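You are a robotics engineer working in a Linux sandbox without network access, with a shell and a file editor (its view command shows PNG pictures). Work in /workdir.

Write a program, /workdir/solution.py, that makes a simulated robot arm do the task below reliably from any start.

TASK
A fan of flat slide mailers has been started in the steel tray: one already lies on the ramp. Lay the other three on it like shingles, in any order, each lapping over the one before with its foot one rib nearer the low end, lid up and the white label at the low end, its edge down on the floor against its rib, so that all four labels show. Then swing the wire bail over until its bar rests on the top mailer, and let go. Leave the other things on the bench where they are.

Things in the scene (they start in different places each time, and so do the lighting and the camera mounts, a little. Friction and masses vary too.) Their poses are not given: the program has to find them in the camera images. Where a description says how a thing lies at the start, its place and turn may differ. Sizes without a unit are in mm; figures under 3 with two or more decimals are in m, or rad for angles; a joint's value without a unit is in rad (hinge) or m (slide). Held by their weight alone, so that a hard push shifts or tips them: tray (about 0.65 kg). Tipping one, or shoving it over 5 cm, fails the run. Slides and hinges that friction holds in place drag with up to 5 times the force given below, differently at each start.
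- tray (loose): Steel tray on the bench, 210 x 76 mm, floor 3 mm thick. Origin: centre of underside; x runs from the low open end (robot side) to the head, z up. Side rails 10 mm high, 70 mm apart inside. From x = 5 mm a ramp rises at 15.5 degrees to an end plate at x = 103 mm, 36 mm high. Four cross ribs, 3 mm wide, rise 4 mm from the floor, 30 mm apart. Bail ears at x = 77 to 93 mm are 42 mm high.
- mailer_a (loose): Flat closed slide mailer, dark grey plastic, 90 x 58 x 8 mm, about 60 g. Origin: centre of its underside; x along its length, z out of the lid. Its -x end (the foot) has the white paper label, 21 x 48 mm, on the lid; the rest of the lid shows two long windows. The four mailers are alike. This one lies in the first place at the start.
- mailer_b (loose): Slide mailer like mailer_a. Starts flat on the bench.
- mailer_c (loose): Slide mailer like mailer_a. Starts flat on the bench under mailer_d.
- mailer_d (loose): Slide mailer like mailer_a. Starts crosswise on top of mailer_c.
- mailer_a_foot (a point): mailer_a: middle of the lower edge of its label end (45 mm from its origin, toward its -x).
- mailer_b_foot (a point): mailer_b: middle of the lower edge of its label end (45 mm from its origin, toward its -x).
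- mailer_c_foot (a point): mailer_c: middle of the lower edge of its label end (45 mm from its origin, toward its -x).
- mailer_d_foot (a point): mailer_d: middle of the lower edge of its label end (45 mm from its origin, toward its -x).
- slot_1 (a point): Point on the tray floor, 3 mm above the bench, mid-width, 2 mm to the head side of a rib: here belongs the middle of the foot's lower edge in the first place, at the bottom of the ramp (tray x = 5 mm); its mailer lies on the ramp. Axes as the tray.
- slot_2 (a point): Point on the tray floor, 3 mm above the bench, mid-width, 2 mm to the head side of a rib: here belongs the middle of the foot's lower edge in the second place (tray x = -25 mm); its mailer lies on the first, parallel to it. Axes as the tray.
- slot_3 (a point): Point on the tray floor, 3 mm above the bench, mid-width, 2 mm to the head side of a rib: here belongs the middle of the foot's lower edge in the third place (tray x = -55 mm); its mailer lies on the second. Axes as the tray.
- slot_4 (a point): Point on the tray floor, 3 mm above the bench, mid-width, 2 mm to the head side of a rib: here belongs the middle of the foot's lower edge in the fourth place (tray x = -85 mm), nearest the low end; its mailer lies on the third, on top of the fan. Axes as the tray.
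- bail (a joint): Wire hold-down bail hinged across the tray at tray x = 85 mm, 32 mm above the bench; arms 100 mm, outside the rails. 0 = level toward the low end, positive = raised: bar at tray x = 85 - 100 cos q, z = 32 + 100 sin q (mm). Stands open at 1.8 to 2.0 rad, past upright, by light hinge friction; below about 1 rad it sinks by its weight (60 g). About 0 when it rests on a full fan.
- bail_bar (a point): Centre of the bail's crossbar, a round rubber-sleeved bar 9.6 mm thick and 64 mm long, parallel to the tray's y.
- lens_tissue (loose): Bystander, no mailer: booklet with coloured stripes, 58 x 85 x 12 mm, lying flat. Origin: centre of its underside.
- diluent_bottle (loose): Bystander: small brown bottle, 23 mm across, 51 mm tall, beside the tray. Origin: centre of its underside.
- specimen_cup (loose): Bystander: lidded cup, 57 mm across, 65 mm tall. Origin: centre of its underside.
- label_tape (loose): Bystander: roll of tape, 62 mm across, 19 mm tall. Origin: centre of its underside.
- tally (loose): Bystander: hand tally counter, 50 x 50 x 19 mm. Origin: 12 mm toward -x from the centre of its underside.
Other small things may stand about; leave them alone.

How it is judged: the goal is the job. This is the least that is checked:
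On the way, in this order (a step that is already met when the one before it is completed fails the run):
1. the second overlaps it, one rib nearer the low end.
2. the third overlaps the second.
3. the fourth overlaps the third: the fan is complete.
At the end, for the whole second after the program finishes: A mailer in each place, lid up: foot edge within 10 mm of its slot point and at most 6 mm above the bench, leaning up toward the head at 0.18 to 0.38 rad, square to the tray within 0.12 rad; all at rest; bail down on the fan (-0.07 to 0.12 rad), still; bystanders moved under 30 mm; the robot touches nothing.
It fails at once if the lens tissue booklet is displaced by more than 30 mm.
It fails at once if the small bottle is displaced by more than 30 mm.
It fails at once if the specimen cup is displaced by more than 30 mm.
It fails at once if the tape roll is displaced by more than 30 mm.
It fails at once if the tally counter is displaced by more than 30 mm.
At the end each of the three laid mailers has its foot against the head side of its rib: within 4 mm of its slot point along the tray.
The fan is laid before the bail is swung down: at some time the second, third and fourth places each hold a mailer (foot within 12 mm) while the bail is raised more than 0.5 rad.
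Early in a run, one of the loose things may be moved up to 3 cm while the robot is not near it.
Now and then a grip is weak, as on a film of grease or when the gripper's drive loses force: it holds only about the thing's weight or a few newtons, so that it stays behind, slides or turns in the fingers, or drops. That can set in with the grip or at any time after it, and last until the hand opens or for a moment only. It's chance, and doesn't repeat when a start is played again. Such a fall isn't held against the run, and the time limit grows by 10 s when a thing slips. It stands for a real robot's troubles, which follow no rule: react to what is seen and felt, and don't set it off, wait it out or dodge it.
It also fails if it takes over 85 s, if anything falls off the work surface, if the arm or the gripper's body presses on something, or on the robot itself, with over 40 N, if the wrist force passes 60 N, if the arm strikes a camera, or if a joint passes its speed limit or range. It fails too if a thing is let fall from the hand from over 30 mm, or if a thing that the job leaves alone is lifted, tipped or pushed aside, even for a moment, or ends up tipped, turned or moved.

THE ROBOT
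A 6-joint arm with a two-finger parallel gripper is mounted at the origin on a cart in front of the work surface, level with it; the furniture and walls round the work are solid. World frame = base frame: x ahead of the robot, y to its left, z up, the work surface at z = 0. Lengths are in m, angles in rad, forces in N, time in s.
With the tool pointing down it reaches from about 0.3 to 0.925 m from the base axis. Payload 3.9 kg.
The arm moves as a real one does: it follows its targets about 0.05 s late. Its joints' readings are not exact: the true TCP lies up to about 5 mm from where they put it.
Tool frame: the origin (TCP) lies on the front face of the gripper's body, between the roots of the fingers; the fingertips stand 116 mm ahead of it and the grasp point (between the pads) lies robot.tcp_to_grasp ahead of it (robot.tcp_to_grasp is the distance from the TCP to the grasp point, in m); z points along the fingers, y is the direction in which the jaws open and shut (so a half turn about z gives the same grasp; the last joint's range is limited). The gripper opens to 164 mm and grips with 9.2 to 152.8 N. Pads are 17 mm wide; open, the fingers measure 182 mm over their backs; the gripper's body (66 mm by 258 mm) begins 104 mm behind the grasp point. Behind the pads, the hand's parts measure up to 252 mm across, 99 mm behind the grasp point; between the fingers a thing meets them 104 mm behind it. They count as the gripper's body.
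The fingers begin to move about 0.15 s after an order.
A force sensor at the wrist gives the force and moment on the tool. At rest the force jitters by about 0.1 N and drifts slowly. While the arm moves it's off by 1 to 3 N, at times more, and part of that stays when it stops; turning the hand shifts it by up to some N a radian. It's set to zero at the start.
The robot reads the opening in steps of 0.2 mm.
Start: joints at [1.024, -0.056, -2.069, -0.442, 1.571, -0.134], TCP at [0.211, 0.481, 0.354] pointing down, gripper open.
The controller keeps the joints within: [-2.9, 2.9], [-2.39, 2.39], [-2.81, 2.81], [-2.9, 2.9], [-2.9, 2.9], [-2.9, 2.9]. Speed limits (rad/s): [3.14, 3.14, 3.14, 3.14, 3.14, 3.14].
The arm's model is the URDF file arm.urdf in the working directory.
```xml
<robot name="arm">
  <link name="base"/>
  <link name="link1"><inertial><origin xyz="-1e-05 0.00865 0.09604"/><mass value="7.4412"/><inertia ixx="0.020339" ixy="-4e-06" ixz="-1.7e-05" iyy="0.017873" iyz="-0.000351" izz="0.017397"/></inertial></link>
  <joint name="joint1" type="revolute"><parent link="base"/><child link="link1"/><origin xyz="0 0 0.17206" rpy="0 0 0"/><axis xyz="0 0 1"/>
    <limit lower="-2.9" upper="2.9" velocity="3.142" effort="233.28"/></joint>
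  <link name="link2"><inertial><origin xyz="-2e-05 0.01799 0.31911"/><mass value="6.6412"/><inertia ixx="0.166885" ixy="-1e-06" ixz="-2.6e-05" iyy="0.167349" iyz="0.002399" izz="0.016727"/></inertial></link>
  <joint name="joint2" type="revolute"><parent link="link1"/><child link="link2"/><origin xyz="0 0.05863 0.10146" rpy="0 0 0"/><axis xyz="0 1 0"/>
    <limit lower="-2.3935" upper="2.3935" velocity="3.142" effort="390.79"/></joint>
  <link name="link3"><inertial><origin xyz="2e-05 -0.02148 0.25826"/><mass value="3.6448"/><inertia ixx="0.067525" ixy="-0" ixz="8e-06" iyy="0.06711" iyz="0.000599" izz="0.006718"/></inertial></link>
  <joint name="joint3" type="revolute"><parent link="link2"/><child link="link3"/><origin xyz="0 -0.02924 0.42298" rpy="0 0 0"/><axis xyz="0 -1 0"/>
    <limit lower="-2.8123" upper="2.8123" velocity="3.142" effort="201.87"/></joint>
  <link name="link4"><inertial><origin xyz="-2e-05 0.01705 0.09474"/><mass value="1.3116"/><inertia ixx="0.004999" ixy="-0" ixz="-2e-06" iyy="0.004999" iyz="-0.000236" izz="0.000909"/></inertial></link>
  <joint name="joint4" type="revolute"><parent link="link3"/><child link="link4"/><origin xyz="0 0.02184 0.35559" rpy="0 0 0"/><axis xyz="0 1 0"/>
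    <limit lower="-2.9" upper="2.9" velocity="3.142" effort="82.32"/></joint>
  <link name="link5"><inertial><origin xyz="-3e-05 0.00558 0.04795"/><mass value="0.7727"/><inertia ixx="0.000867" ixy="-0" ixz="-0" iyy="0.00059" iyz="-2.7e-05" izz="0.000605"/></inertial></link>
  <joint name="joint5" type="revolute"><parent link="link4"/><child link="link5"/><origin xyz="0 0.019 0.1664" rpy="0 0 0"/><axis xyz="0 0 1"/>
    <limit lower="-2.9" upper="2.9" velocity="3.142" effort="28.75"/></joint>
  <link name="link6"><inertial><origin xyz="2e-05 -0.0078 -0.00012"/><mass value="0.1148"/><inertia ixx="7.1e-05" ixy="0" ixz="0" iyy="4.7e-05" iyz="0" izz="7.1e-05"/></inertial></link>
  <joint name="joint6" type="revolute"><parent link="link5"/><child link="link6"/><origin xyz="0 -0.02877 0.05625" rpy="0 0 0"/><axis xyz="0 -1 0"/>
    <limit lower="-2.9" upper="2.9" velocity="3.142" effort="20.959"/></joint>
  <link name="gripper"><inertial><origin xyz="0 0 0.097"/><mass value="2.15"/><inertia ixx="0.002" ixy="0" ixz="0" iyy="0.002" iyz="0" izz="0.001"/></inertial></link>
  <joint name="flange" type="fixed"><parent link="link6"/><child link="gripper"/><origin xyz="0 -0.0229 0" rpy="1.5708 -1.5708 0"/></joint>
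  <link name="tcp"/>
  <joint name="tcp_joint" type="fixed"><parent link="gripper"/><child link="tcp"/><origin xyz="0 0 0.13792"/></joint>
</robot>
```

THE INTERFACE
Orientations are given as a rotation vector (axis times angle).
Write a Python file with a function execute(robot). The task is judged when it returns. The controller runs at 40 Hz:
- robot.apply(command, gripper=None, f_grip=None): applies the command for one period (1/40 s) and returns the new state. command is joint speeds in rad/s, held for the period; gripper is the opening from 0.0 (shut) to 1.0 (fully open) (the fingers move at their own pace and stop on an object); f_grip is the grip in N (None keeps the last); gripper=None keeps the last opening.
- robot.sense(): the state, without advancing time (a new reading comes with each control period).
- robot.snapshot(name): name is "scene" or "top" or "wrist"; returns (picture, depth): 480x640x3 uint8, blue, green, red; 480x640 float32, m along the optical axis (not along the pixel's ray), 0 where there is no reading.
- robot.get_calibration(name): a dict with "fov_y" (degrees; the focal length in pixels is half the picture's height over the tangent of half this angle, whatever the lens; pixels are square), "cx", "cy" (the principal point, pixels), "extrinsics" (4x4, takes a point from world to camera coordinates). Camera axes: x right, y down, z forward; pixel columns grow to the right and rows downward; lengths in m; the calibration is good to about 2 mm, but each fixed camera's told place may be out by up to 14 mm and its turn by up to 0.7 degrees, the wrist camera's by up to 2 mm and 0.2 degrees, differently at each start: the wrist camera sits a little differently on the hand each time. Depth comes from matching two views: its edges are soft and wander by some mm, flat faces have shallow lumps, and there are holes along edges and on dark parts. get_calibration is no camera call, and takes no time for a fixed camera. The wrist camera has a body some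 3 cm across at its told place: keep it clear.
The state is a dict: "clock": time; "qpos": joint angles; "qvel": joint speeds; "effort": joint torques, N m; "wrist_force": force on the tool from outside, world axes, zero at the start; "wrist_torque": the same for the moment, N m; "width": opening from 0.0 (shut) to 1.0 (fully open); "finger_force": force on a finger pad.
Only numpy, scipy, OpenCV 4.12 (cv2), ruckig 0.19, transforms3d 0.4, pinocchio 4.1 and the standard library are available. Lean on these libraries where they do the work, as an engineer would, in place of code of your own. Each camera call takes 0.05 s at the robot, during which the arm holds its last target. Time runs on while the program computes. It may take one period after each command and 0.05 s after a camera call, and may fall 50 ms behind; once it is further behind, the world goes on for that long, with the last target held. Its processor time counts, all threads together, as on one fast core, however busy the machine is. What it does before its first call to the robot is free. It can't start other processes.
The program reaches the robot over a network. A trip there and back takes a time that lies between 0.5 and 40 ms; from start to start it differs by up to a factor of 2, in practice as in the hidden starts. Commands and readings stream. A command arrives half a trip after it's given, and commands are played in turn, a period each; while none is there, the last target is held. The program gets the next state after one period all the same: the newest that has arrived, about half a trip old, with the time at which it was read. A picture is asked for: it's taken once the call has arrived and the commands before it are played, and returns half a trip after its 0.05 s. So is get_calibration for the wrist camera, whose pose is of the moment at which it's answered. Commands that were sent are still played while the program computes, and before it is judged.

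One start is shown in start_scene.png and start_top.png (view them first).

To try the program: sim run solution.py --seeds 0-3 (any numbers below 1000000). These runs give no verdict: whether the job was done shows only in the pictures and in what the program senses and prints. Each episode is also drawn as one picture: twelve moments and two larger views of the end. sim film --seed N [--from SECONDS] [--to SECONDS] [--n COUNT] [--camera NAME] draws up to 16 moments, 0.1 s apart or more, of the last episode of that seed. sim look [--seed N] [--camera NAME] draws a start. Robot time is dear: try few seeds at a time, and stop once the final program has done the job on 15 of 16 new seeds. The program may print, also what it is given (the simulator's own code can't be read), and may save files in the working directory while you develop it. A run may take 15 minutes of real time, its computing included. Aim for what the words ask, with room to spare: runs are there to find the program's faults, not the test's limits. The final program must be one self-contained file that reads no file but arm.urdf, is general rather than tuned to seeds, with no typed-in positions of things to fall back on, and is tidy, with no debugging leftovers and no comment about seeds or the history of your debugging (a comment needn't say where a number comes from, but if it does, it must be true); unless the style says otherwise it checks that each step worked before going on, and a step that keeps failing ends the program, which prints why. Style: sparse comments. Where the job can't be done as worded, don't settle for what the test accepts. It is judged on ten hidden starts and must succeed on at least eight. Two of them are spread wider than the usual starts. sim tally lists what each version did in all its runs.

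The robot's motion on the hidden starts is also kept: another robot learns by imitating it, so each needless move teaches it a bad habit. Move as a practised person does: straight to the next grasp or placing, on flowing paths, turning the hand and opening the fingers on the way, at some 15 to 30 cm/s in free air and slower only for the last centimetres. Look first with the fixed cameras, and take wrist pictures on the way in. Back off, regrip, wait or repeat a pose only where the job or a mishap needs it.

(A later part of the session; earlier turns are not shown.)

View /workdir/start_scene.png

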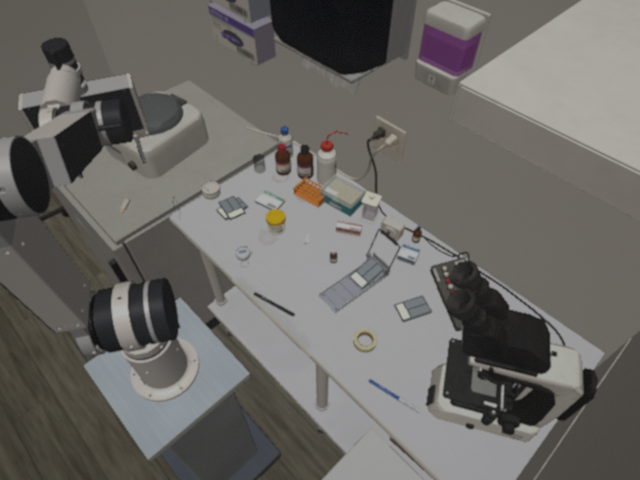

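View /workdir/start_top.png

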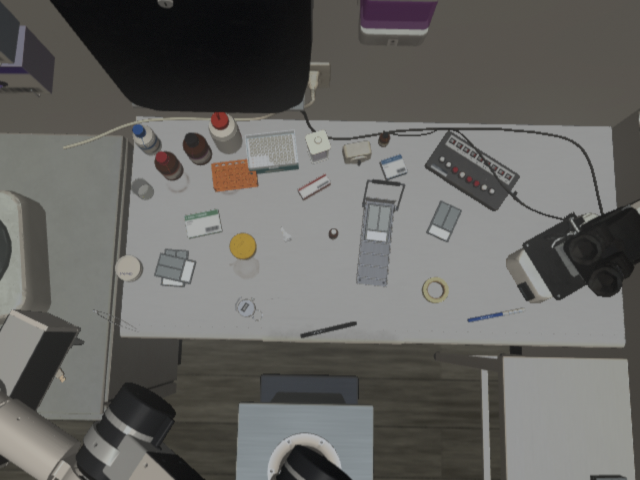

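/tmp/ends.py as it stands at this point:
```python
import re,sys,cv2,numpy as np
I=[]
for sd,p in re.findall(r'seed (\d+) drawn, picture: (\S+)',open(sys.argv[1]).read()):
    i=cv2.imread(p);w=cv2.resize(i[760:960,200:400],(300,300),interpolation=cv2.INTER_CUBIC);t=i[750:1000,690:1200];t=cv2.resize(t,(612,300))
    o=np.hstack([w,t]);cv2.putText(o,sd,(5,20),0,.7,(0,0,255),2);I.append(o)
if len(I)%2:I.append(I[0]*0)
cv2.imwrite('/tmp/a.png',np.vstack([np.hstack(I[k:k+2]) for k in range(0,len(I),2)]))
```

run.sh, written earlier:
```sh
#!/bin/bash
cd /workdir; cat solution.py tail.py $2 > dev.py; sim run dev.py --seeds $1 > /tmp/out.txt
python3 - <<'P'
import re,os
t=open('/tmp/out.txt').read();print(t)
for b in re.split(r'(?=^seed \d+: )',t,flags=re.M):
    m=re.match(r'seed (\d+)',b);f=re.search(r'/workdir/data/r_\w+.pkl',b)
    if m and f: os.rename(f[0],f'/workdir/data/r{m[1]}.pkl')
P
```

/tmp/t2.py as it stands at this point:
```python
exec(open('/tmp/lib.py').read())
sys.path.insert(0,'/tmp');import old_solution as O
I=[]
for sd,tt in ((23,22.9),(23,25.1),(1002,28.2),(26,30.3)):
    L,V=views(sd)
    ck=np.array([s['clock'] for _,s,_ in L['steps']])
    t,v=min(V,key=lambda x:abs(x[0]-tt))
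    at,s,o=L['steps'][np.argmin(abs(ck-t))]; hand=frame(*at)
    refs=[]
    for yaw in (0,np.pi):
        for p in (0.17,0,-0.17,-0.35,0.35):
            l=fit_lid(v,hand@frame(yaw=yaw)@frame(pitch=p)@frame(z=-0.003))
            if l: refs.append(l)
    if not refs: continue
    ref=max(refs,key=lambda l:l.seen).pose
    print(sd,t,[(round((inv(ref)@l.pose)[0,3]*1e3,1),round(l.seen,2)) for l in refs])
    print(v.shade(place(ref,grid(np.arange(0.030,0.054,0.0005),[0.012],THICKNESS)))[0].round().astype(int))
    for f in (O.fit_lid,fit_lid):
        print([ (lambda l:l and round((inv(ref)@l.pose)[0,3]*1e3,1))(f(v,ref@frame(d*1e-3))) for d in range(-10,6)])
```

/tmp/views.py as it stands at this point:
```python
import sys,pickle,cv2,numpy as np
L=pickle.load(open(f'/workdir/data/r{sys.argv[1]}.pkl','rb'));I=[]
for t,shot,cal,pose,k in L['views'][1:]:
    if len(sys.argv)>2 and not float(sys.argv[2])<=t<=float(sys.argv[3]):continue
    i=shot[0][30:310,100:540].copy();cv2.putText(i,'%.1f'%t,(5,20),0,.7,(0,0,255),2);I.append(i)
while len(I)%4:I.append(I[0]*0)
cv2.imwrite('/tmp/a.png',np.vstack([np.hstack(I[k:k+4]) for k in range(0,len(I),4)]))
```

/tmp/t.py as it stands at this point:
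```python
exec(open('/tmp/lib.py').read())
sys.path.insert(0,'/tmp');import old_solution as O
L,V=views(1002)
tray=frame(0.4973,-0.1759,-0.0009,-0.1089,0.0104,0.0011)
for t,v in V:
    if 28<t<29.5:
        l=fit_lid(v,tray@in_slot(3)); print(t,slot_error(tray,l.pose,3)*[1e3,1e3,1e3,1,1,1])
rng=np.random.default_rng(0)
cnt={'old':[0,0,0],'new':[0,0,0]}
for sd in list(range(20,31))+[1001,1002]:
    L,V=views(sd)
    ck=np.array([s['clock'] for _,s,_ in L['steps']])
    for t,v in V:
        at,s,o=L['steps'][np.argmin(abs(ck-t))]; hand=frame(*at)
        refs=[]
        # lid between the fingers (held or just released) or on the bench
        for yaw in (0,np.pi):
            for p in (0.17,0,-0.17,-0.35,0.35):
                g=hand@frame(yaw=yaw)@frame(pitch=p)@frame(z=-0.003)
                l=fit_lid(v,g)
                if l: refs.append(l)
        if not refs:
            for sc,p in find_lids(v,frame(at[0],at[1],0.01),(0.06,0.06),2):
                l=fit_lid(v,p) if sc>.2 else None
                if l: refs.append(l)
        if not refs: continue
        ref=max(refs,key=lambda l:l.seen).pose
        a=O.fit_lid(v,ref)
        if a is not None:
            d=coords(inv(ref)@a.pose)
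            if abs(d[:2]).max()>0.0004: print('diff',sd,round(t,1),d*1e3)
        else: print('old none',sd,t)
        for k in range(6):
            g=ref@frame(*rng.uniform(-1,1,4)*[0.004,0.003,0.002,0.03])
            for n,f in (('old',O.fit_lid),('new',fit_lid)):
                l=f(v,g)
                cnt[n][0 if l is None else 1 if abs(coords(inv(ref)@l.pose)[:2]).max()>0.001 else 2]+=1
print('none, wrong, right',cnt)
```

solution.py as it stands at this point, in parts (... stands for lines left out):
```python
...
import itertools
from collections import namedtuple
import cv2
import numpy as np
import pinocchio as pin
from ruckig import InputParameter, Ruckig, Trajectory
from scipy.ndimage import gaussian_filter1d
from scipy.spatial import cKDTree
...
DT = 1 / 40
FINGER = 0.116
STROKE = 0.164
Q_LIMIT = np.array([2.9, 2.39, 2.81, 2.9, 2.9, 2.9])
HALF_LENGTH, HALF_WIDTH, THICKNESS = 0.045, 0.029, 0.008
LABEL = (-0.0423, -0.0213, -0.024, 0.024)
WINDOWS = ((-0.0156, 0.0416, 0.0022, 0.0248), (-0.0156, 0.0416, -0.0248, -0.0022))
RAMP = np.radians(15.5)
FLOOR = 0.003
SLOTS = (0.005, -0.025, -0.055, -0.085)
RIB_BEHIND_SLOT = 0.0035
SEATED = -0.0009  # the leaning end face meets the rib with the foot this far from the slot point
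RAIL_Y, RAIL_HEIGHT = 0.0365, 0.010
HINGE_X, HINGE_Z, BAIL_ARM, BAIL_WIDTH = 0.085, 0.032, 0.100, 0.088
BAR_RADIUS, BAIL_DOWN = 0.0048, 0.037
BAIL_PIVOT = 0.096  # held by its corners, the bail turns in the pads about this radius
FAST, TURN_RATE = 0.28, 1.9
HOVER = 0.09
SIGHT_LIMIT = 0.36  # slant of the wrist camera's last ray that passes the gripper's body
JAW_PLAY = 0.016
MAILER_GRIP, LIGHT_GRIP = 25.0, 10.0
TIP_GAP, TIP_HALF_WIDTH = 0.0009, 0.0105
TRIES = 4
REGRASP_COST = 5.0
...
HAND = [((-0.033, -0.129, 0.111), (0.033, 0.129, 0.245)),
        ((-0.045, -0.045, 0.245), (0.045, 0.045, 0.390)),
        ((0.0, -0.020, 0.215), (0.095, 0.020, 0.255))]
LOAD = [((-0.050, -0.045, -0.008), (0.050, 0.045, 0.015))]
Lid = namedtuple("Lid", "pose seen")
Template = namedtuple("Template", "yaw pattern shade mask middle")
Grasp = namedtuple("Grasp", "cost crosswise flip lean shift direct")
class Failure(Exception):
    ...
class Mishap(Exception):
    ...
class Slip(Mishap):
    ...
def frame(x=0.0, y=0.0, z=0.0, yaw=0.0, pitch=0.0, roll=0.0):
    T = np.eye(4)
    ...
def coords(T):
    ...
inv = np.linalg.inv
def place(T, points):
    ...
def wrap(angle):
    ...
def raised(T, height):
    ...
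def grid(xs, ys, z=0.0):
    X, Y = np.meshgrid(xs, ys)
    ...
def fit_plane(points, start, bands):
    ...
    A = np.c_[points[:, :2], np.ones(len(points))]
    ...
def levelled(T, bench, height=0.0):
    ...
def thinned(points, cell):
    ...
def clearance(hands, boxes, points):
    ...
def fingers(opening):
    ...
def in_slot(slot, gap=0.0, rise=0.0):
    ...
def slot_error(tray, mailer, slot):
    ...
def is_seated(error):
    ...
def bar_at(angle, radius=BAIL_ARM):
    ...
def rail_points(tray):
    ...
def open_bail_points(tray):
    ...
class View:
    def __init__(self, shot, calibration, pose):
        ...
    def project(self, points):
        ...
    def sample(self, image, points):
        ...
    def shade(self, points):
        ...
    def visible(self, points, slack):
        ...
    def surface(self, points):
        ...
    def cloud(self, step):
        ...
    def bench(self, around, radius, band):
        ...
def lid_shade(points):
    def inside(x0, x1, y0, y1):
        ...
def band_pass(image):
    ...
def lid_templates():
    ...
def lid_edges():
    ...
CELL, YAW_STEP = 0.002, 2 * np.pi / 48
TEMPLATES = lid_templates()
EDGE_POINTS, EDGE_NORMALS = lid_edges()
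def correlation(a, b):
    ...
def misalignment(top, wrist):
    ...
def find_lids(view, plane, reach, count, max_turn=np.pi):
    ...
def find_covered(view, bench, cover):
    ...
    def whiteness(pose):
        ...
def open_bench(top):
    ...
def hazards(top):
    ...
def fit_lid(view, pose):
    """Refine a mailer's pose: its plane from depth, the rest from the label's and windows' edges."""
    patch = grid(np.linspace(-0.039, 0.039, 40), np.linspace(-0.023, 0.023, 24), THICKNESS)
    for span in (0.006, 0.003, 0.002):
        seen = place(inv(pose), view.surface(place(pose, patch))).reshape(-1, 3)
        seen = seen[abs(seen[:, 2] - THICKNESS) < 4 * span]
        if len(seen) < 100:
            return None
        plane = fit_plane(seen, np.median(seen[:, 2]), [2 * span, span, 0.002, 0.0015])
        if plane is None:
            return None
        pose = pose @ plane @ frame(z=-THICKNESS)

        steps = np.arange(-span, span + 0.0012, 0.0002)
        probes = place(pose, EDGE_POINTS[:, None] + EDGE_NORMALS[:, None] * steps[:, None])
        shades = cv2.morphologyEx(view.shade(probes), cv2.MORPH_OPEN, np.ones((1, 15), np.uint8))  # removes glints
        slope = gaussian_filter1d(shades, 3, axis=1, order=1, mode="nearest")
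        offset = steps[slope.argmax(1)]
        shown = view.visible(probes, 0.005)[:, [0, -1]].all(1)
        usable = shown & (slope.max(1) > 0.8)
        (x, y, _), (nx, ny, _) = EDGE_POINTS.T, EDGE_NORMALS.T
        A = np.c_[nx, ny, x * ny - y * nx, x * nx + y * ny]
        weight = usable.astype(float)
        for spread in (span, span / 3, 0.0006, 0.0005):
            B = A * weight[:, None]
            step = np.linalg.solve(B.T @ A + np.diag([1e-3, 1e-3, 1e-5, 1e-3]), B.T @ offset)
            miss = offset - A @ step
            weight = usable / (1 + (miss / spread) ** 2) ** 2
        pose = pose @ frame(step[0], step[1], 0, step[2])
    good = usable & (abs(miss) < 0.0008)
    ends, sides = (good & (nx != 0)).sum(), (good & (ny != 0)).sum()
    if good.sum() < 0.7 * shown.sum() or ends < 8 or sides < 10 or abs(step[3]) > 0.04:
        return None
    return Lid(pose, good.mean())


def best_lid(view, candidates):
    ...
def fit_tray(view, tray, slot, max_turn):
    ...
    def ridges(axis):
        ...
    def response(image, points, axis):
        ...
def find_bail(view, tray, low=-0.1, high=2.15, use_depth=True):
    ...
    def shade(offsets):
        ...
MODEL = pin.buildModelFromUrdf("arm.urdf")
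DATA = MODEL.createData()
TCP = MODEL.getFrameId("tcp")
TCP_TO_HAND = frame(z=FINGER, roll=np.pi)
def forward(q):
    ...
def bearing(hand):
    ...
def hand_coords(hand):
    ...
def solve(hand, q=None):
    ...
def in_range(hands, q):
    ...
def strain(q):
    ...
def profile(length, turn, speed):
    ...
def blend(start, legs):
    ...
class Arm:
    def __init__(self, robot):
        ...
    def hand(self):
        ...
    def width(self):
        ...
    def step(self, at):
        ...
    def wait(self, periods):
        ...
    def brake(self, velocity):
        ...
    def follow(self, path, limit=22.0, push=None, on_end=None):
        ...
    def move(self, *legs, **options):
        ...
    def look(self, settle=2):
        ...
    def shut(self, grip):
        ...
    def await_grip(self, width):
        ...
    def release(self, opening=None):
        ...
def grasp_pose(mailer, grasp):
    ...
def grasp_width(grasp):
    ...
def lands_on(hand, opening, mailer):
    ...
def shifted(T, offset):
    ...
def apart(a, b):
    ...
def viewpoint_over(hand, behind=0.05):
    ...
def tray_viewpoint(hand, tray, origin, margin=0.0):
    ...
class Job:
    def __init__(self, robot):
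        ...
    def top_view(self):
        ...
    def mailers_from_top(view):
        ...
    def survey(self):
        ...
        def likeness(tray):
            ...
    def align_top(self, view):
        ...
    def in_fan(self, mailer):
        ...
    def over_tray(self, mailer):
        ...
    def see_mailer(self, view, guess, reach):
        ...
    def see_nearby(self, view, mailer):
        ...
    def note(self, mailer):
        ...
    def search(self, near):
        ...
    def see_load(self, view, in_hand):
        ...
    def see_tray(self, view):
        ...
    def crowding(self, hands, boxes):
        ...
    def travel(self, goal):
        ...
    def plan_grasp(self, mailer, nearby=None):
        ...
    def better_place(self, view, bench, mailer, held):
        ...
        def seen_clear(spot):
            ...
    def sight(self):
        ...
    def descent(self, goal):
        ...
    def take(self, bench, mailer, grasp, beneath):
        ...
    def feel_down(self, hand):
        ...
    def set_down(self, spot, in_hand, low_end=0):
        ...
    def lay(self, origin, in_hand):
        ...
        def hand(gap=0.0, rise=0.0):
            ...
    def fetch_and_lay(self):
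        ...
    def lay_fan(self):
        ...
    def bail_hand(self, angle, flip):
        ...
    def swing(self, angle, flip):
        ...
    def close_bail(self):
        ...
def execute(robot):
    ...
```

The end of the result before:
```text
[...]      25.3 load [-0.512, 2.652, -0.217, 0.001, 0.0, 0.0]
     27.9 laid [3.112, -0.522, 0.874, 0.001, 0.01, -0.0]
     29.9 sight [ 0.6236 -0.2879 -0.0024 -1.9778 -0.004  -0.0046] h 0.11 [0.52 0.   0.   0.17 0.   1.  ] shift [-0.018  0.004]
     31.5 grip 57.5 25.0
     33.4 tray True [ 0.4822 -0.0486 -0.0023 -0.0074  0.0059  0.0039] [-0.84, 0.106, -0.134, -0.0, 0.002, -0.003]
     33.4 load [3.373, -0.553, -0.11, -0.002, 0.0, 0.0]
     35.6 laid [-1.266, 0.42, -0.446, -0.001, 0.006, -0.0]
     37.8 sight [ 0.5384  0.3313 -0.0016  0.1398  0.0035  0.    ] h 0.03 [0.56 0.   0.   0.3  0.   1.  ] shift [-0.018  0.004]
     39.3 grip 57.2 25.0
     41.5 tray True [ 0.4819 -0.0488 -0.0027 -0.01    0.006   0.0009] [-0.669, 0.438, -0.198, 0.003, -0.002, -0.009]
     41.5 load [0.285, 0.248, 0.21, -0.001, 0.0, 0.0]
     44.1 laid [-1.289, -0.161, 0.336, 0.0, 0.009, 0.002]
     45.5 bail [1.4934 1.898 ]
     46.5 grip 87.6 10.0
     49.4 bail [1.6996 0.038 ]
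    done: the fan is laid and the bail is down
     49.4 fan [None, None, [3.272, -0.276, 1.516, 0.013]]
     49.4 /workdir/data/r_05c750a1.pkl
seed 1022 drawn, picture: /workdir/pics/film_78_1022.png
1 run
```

```bash
cd /workdir && cat > /tmp/t2.py <<'E'
exec(open('/tmp/lib.py').read())
sys.path.insert(0,'/tmp');import old_solution as O
I=[]
L,V=views(1022)
ck=np.array([s['clock'] for _,s,_ in L['steps']])
for tt in (25.3,27.9,33.4,35.6):
    t,v=min(V,key=lambda x:abs(x[0]-tt))
    at,s,o=L['steps'][np.argmin(abs(ck-t))]; hand=frame(*at)
    ref=O.fit_lid(v,hand@frame(pitch=-0.17)@frame(z=-0.003)).pose
    print(t,coords(inv(hand)@ref))
    for y in (-0.012,0.012): print(v.shade(place(ref,grid(np.arange(0.032,0.052,0.0005),[y],THICKNESS)))[0].round().astype(int))
    for f in (O.fit_lid,fit_lid):
        print([ (lambda l:l and round(float((inv(ref)@l.pose)[0,3]*1e3),1))(f(v,ref@frame(d*1e-3))) for d in range(-6,6)])
    shot=[x for x in L['views'] if x[0]==t][0][1]
    I.append(cv2.resize(shot[0][190:310,260:380],None,fx=4,fy=4,interpolation=cv2.INTER_CUBIC))
cv2.imwrite('/tmp/a.png',np.hstack(I))
E
python3 /tmp/t2.py
```

View /tmp/a.png

```text
25.2833 [-0.     0.003 -0.003  0.    -0.177 -0.007]
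[192 192 192 192 192 191 191 192 190 190 192 191 191 191 190 190 191 197 215 143 106 121 129 129 126 119  93  66  44  31  20  92 189 224 226 224 222 222 222 221]
[187 186 186 187 187 187 187 187 188 188 188 188 189 187 186 188 188 190 193 120 107 120 124 123 120 112  82  59  40  26  18 111 200 232 231 230 229 229 229 229]
[-0.0, -0.0, -0.0, -0.0, -0.0, -0.0, 0.0, -0.0, -0.0, -0.0, -0.0, -0.0]
[-0.0, -0.0, -0.1, -0.0, 0.0, 0.0, -0.0, -0.0, 0.0, -0.0, -0.0, -0.1]
27.8917 [ 0.004  0.002 -0.002  0.002 -0.164 -0.   ]
[191 190 190 192 191 190 189 190 191 191 191 169 145 126 123 124 128 126 103  78  54  36  25  43 106 189 187 187 186 184 185 186 185 183 183 184 183 182 184 184]
[187 187 186 188 188 188 188 189 189 189 189 163 137 120 122 123 123 121 100  73  49  36  24  40  92 183 186 186 184 183 183 182 182 183 181 181 182 182 181 180]
[-3.7, 0.0, -0.0, -0.0, -0.0, 0.0, -0.0, 0.0, -0.0, 0.0, 0.0, 0.0]
[-3.8, -0.0, -0.0, -0.0, 0.0, -0.0, -0.0, 0.0, -0.0, -0.0, -0.0, -0.0]
33.4167 [ 0.004  0.002 -0.002 -0.001 -0.17  -0.   ]
[188 190 191 191 189 189 189 190 190 192 191 171 145 127 123 126 130 124 101  74  55  42  30  55 135 223 225 224 223 222 221 219 219 220 220 221 221 220 220 220]
[183 185 187 187 188 188 188 187 188 190 188 177 146 127 121 123 125 118  95  66  49  37  22  52 139 223 224 222 221 221 222 220 220 221 220 221 221 220 219 219]
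[-3.5, 0.0, -0.0, -0.0, -0.0, -0.0, -0.0, -0.0, -0.0, -0.0, -0.0, 0.0]
[-3.6, -0.0, -0.0, -0.0, -0.0, -0.0, -0.0, -0.0, -0.0, -0.0, -0.0, -0.0]
35.5833 [-0.     0.002 -0.003 -0.001 -0.168 -0.001]
[189 190 191 190 191 191 191 191 191 191 190 191 191 190 192 191 191 194 216 147 104 120 125 127 124 113  91  68  48  36  24  72 151 185 191 190 187 189 186 185]
[189 187 187 189 187 188 189 190 189 188 188 189 188 188 188 186 188 191 195 132 103 119 121 124 122 114  86  62  42  28  26  79 150 185 185 184 184 182 184 183]
[0.0, 0.1, 0.1, 0.1, 0.0, 0.1, 0.1, 0.0, 0.0, 0.1, 0.0, -0.0]
[0.0, 0.0, 0.0, 0.0, 0.0, 0.0, 0.0, 0.0, 0.0, 0.0, 0.1, 0.1]
```

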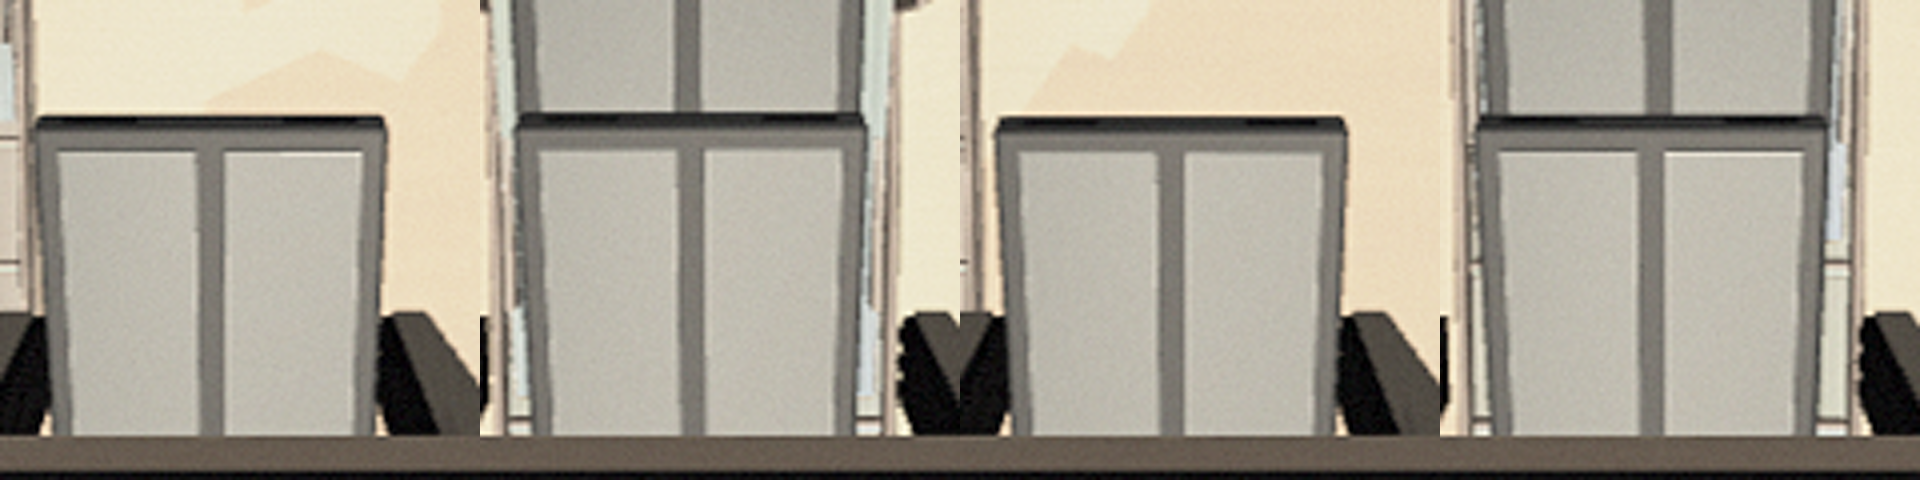

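```bash
cd /workdir && python3 - <<'E'
s=open('solution.py').read()
def rep(a,b):
    global s
    assert s.count(a)==1,a
    s=s.replace(a,b)
rep('''    for span in (0.006, 0.003, 0.002):
''','''    for span, favour_bright in ((0.006, 3), (0.003, 2), (0.002, 0)):
''')
rep('''        offset = steps[slope.argmax(1)]
''','''        offset = steps[(slope * shades ** favour_bright).argmax(1)]  # the rim has edges too, but darker ones
''')
open('solution.py','w').write(s)
E
cat > /tmp/t.py <<'E'
exec(open('/tmp/lib.py').read())
sys.path.insert(0,'/tmp');import old_solution as O
rng=np.random.default_rng(0)
cnt={'old':[0,0,0],'new':[0,0,0]}
for sd in list(range(5,19))+list(range(20,31))+[1001,1002,1022]:
    L,V=views(sd)
    ck=np.array([s['clock'] for _,s,_ in L['steps']])
    for t,v in V[:-2]:
        at,s,o=L['steps'][np.argmin(abs(ck-t))]; hand=frame(*at)
        refs=[]
        if s['width']*164<80:
          for yaw in (0,np.pi):
            for p in (0.17,-0.17,0):
              for d in (-0.01,-0.005,0):
                l=fit_lid(v,hand@frame(yaw=yaw)@frame(pitch=p)@frame(d,z=-0.003))
                if l: refs.append(l)
          if refs:
            r0=inv(refs[0].pose); m=max(l.seen for l in refs); refs=[min([l for l in refs if l.seen>m-.1],key=lambda l:(r0@l.pose)[0,3])]
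        if not refs:
            for sc,p in find_lids(v,frame(at[0],at[1],0.01),(0.06,0.06),2):
                l=fit_lid(v,p) if sc>.2 else None
                if l: refs.append(l)
        if not refs: continue
        ref=max(refs,key=lambda l:l.seen).pose
        bad=[]
        for k in range(5):
            g=ref@frame(*rng.uniform(-1,1,4)*[0.004,0.003,0.002,0.03])
            for n,f in (('old',O.fit_lid),('new',fit_lid)):
                l=f(v,g)
                r=0 if l is None else 1 if abs(coords(inv(ref)@l.pose)[:2]).max()>0.001 else 2
                cnt[n][r]+=1
                if n=='new' and r<2: bad.append(l and (coords(inv(ref)@l.pose)[:2]*1e3).round(1))
        if bad: print(sd,round(t,1),bad)
print('none, wrong, right',cnt)
E
python3 /tmp/t.py
```

```text
7 8.1 [array([-4.5, -0.1]), array([-4.5, -0.1]), array([-4.4, -0.1])]
7 10.8 [array([ 2.7, -0.1]), array([2.8, 0. ]), None, None, array([2.9, 0. ])]
7 25.5 [None, None]
8 15.3 [array([-1. , -0.2])]
8 22.5 [array([2.9, 0. ])]
11 26.7 [array([ 2.7, -0.2]), array([-1., -0.]), array([ 2.7, -0.1]), array([ 2.6, -0. ]), array([-1.,  0.])]
12 26.2 [array([ 2.9, -0.1]), array([ 2.9, -0.1])]
23 25.1 [array([-4.7,  0. ]), array([-4.7,  0. ])]
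1002 28.2 [None, None, None, None, array([-2.4,  0.1])]
none, wrong, right {'old': [14, 33, 1383], 'new': [8, 18, 1404]}
```

```bash
cd /workdir && cat > /tmp/t2.py <<'E'
exec(open('/tmp/lib.py').read())
sys.path.insert(0,'/tmp');import old_solution as O
I=[]
for sd,tt in ((7,8.1),(7,10.8),(7,25.5),(8,22.5),(11,26.7),(12,26.2),(23,25.1),(1002,28.2)):
    L,V=views(sd)
    ck=np.array([s['clock'] for _,s,_ in L['steps']])
    t,v=min(V,key=lambda x:abs(x[0]-tt))
    at,s,o=L['steps'][np.argmin(abs(ck-t))]; hand=frame(*at)
    refs=[]
    for yaw in (0,np.pi):
        for p in (0.17,-0.17,0):
          for d in (-0.01,-0.005,0):
            l=fit_lid(v,hand@frame(yaw=yaw)@frame(pitch=p)@frame(d,z=-0.003))
            if l: refs.append(l)
    r0=inv(refs[0].pose); m=max(l.seen for l in refs); ref=min([l for l in refs if l.seen>m-.1],key=lambda l:(r0@l.pose)[0,3]).pose
    print(sd,t,coords(inv(hand)@ref))
    print(v.shade(place(ref,grid(np.arange(0.032,0.052,0.0005),[0.012],THICKNESS)))[0].round().astype(int))
    for f in (O.fit_lid,fit_lid):
        print([ (lambda l:l and round(float((inv(ref)@l.pose)[0,3]*1e3),1))(f(v,ref@frame(d*1e-3))) for d in range(-9,9)])
E
python3 /tmp/t2.py
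```

```text
7 8.1167 [-0.012  0.001 -0.006  0.014 -0.187 -0.004]
[160 160 159 158 160 159 156 157 160 157 100  85  91  94  96  98  97  90  79  65  50  40  43  91 156 210 212 211 210 208 207 207 208 209 210 210 209 210 209 207]
[-4.5, -4.4, -4.5, -4.4, -4.4, -4.4, -4.4, -4.4, -4.4, -4.4, -0.0, -0.0, -0.1, -0.0, 0.0, -0.1, None, None]
[-4.5, -4.4, -4.4, -4.4, -4.5, -4.5, -4.5, -4.5, -4.5, -4.5, -4.5, 0.0, 0.1, 0.0, 0.0, None, None, None]
7 10.7667 [ 0.01   0.    -0.002  3.138  0.161  0.   ]
[24 16 15 16 12 12 17 18 17 17 18 18 17 15 13 12 13 13 13 12 12 15 15 11 10 11 15 18 17 16 14 14 16 16 16 16 15 14 15 17]
[None, None, None, None, None, 2.5, None, None, 2.8, 2.8, 2.8, 2.8, 2.8, 0.2, -0.1, None, -0.2, None]
[None, None, None, None, 2.9, 2.8, None, None, 2.9, 2.9, 2.8, 2.9, 2.8, None, -0.1, None, 0.0, None]
7 25.525 [ 0.018  0.001 -0.001 -3.122  0.169  0.009]
[156 121  94  84  82  85  83  83  85  86  85  85  85  86  86  83  48  24  17  15  16  18  18  14  12  13  16  17  12  11  14  13  10  12  13  14  13  12  12  13]
[None, -0.9, None, None, None, None, None, None, None, None, None, 2.9, None, None, -0.0, -0.1, -0.0, None]
[None, None, -0.9, -0.8, None, None, 2.9, None, -0.8, -0.8, 2.8, None, None, None, 0.0, 0.0, 0.0, None]
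8 22.525 [ 0.018  0.    -0.    -3.137  0.163 -0.004]
[148 144 130 102  69  72  74  75  78  81  77  77  80  78  76  80  87  96  54   5   8  10  11  11  11  12  12  14  14  13  15  16  12  13  19  15  11  17  17   9]
[None, -1.0, -0.9, -0.9, -0.9, -0.9, None, -0.9, -1.0, -0.9, None, None, -0.0, -0.8, -0.1, -0.1, None, None]
[None, None, -0.9, -0.8, -0.8, -0.8, 2.9, -0.9, -0.9, -0.9, 2.9, -0.8, 2.8, -0.9, -0.0, 0.0, None, None]
11 26.7 [ 0.018 -0.001 -0.001 -3.131  0.166 -0.003]
[120 121 118 116 113 117 120 121 122 124 124 124 125 125 126 124 122 124 124 123  73  32  19  17  21  20  19  24  24  19  20  22  23  24  24  20  14  18  21  17]
[None, -1.1, -1.1, -1.1, -0.9, 2.7, 2.7, 2.5, -1.1, -1.1, -1.1, 2.6, -1.1, -1.1, -1.1, -0.0, -0.0, None]
[None, None, -1.0, -1.0, -1.0, 2.7, 2.7, -0.4, -1.0, -1.0, -0.5, 2.6, -0.9, 2.7, 2.7, -0.0, -0.0, None]
12 26.25 [ 0.018  0.001  0.    -3.14   0.166  0.003]
[91 87 88 88 88 91 91 89 89 90 91 90 88 66 42 19 11 18 16 14 13 13 16 16 17 19 18 14 12 11 14 14 12 10 10 14 17 11 11 14]
[None, 2.8, None, None, -0.7, -0.8, None, None, None, None, None, None, None, None, -0.0, -0.0, -0.0, None]
[None, -0.7, -0.8, -0.9, -0.7, -0.8, 2.9, -0.8, -0.7, -0.8, 2.8, 2.9, -0.7, -0.8, 0.0, 0.0, None, None]
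23 25.0917 [-0.003 -0.    -0.004  0.001 -0.286 -0.003]
[137 138 138 135 134 135 137 137 139 144 116  94  80  80  81  83  84  81  74  63  44  32  33  33  40  54 117 140 140 139 137 136 137 137 137 138 141 141 140 139]
[-4.6, -4.6, -4.7, -4.6, -4.6, -4.6, -4.7, -4.7, -4.7, -4.7, -4.6, -0.0, -0.0, -0.0, -0.0, 0.0, 0.0, None]
[-4.7, -4.6, -4.7, -4.7, -4.7, -4.7, -4.7, -4.6, -4.7, -4.7, -4.6, 0.0, 0.1, 0.0, 0.0, None, None, None]
1002 28.1583 [ 0.019 -0.     0.005  3.128  0.403 -0.002]
[111 110 108 111 113 114 114 121 129 132 136 138 139 139 140 140 140 140 140 140 140 141 141 141 140 115  83  55  28  16  17  19  21  24  25  26  25  24  24  23]
[None, None, 2.1, 2.2, None, None, None, 2.1, None, 2.0, 2.0, None, -0.0, 0.0, 2.9, 2.9, 2.9, None]
[None, None, 1.9, None, None, None, None, None, None, 2.0, 2.0, None, None, None, None, None, 0.0, 0.0]
```

```bash
cd /workdir && awk 'length>120{print FILENAME": "FNR}' solution.py; python3 -m pyflakes solution.py 2>&1 | head; sim run solution.py --seeds 1030-1037 | tee /tmp/f4.txt | grep -v drawn; python3 /tmp/ends.py /tmp/f4.txt; sim tally | tail -1
```

View /tmp/a.png

```text
seed 1030: ran (31.2 s, 0.77 s of it while the program computed)
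  peaks (forces smoothed over 0.04 s; joint_speed as a share of its limit): {'wrist_N': 11.17, 'joint_speed': 0.61}
  printed:
    done: the fan is laid and the bail is down
seed 1031: ran (32.07 s, 0.94 s of it while the program computed)
  peaks (forces smoothed over 0.04 s; joint_speed as a share of its limit): {'wrist_N': 9.17, 'joint_speed': 0.77}
  printed:
    done: the fan is laid and the bail is down
seed 1032: ran (33.55 s, 1.03 s of it while the program computed)
  peaks (forces smoothed over 0.04 s; joint_speed as a share of its limit): {'wrist_N': 14.22, 'joint_speed': 0.54}
  printed:
    done: the fan is laid and the bail is down
seed 1033: ran (31.93 s, 1.04 s of it while the program computed)
  peaks (forces smoothed over 0.04 s; joint_speed as a share of its limit): {'wrist_N': 9.0, 'joint_speed': 0.77}
  printed:
    done: the fan is laid and the bail is down
seed 1034: ran (30.5 s, 0.78 s of it while the program computed)
  peaks (forces smoothed over 0.04 s; joint_speed as a share of its limit): {'wrist_N': 9.25, 'joint_speed': 0.68}
  printed:
    done: the fan is laid and the bail is down
seed 1035: ran (33.32 s, 0.93 s of it while the program computed)
  peaks (forces smoothed over 0.04 s; joint_speed as a share of its limit): {'wrist_N': 8.03, 'joint_speed': 0.65}
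  printed:
    done: the fan is laid and the bail is down
seed 1036: ran (32.03 s, 0.83 s of it while the program computed)
  peaks (forces smoothed over 0.04 s; joint_speed as a share of its limit): {'wrist_N': 11.75, 'joint_speed': 0.66}
  printed:
    done: the fan is laid and the bail is down
seed 1037: ran (33.45 s, 0.88 s of it while the program computed)
  peaks (forces smoothed over 0.04 s; joint_speed as a share of its limit): {'wrist_N': 7.57, 'joint_speed': 0.76}
  printed:
    done: the fan is laid and the bail is down
8 run
version 19, solution.py as it stands: 8 runs, on seeds 1030-1037; peak wrist force 14 N, highest fall 0 mm, largest shift of a thing to be left alone 0 mm
```

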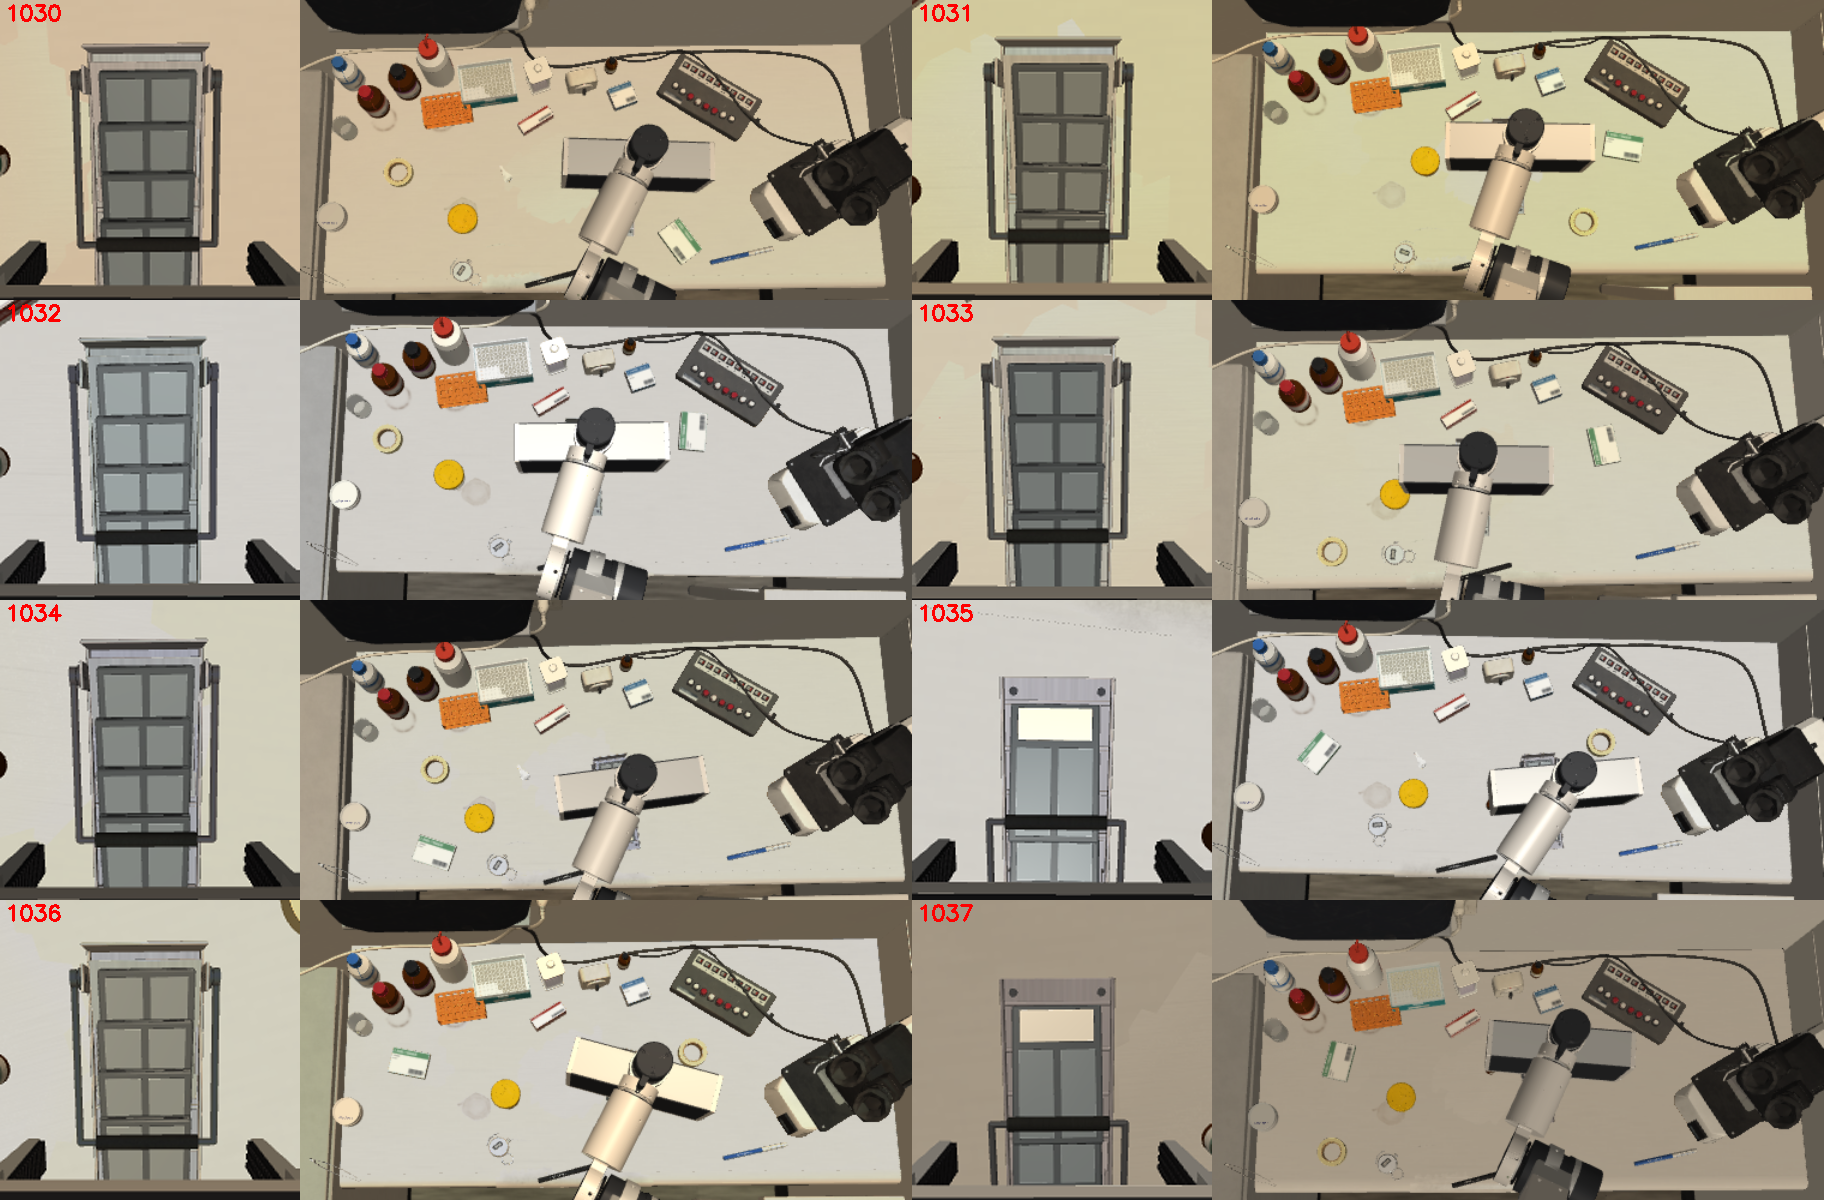

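```bash
cd /workdir && sim run solution.py --seeds 1038-1045 | tee /tmp/f5.txt | grep -v drawn; python3 /tmp/ends.py /tmp/f5.txt; sim tally | tail -3
```

View /tmp/a.png

```text
seed 1038: ran (20.84 s, 1.02 s of it while the program computed)
  peaks (forces smoothed over 0.04 s; joint_speed as a share of its limit): {'wrist_N': 11.67, 'joint_speed': 0.61}
  printed:
    stopped: no clear place to take a fresh grasp of a mailer
seed 1039: ran (34.24 s, 1.07 s of it while the program computed)
  peaks (forces smoothed over 0.04 s; joint_speed as a share of its limit): {'wrist_N': 9.61, 'joint_speed': 0.66}
  printed:
    done: the fan is laid and the bail is down
seed 1040: ran (38.47 s, 1.02 s of it while the program computed)
  peaks (forces smoothed over 0.04 s; joint_speed as a share of its limit): {'wrist_N': 12.47, 'joint_speed': 0.61}
  printed:
    done: the fan is laid and the bail is down
seed 1041: ran (33.79 s, 0.89 s of it while the program computed)
  peaks (forces smoothed over 0.04 s; joint_speed as a share of its limit): {'wrist_N': 7.65, 'joint_speed': 0.66}
  printed:
    done: the fan is laid and the bail is down
seed 1042: ran (32.26 s, 1.14 s of it while the program computed)
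  peaks (forces smoothed over 0.04 s; joint_speed as a share of its limit): {'wrist_N': 14.81, 'joint_speed': 0.68}
  printed:
    done: the fan is laid and the bail is down
seed 1043: ran (36.83 s, 1.22 s of it while the program computed)
  peaks (forces smoothed over 0.04 s; joint_speed as a share of its limit): {'wrist_N': 7.4, 'joint_speed': 0.67}
  printed:
    done: the fan is laid and the bail is down
seed 1044: ran (34.23 s, 1.01 s of it while the program computed)
  peaks (forces smoothed over 0.04 s; joint_speed as a share of its limit): {'wrist_N': 6.98, 'joint_speed': 0.65}
  printed:
    done: the fan is laid and the bail is down
seed 1045: ran (38.2 s, 1.76 s of it while the program computed)
  peaks (forces smoothed over 0.04 s; joint_speed as a share of its limit): {'wrist_N': 10.64, 'joint_speed': 0.75}
  printed:
    done: the fan is laid and the bail is down
8 run
version 17, solution.py: 16 runs, on seeds 1010-1025; peak wrist force 17 N, highest fall 22 mm, largest shift of a thing to be left alone 6 mm
version 18, dev.py: 1 runs, on seeds 1022; peak wrist force 8 N, highest fall 60 mm, largest shift of a thing to be left alone 0 mm
version 19, solution.py as it stands: 16 runs, on seeds 1030-1045; peak wrist force 15 N, highest fall 0 mm, largest shift of a thing to be left alone 0 mm
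```

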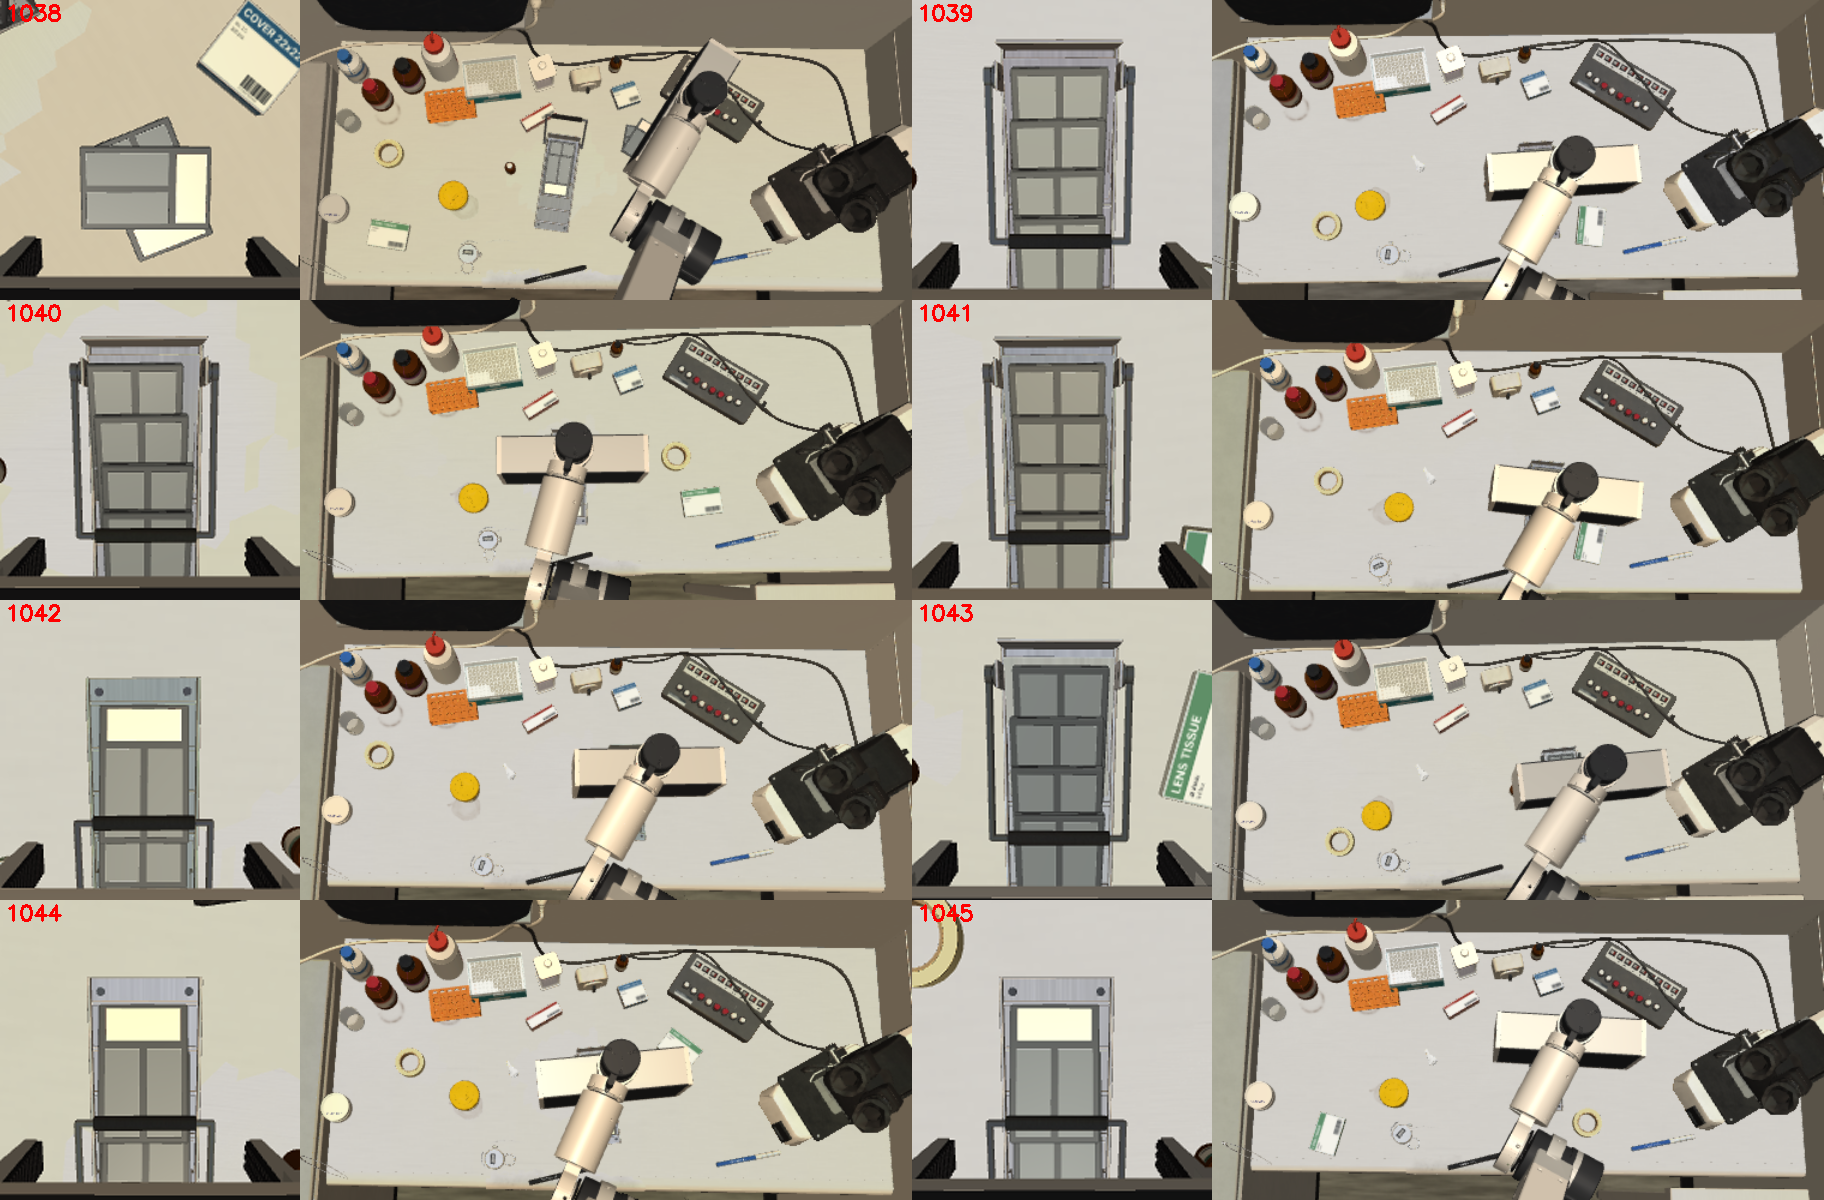

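```bash
cd /workdir && rm -rf data dev.py force.py inject.py inj2.py probe.py probe2.py run.sh tail.py touch.py __pycache__; grep -niE "seed|debug|pickle|open\(" solution.py; grep -n "print(" solution.py; ls; sim tally | tail -1
```

```text
1124:                print(f"place {self.laid + 1}: {mishap}")
1168:                print(f"bail: {mishap}")
1179:        print("done: the fan is laid and the bail is down")
1181:        print(f"stopped: {reason}")
arm.urdf
pics
solution.py
start_scene.png
start_top.png
version 19, solution.py as it stands: 16 runs, on seeds 1030-1045; peak wrist force 15 N, highest fall 0 mm, largest shift of a thing to be left alone 0 mm
```

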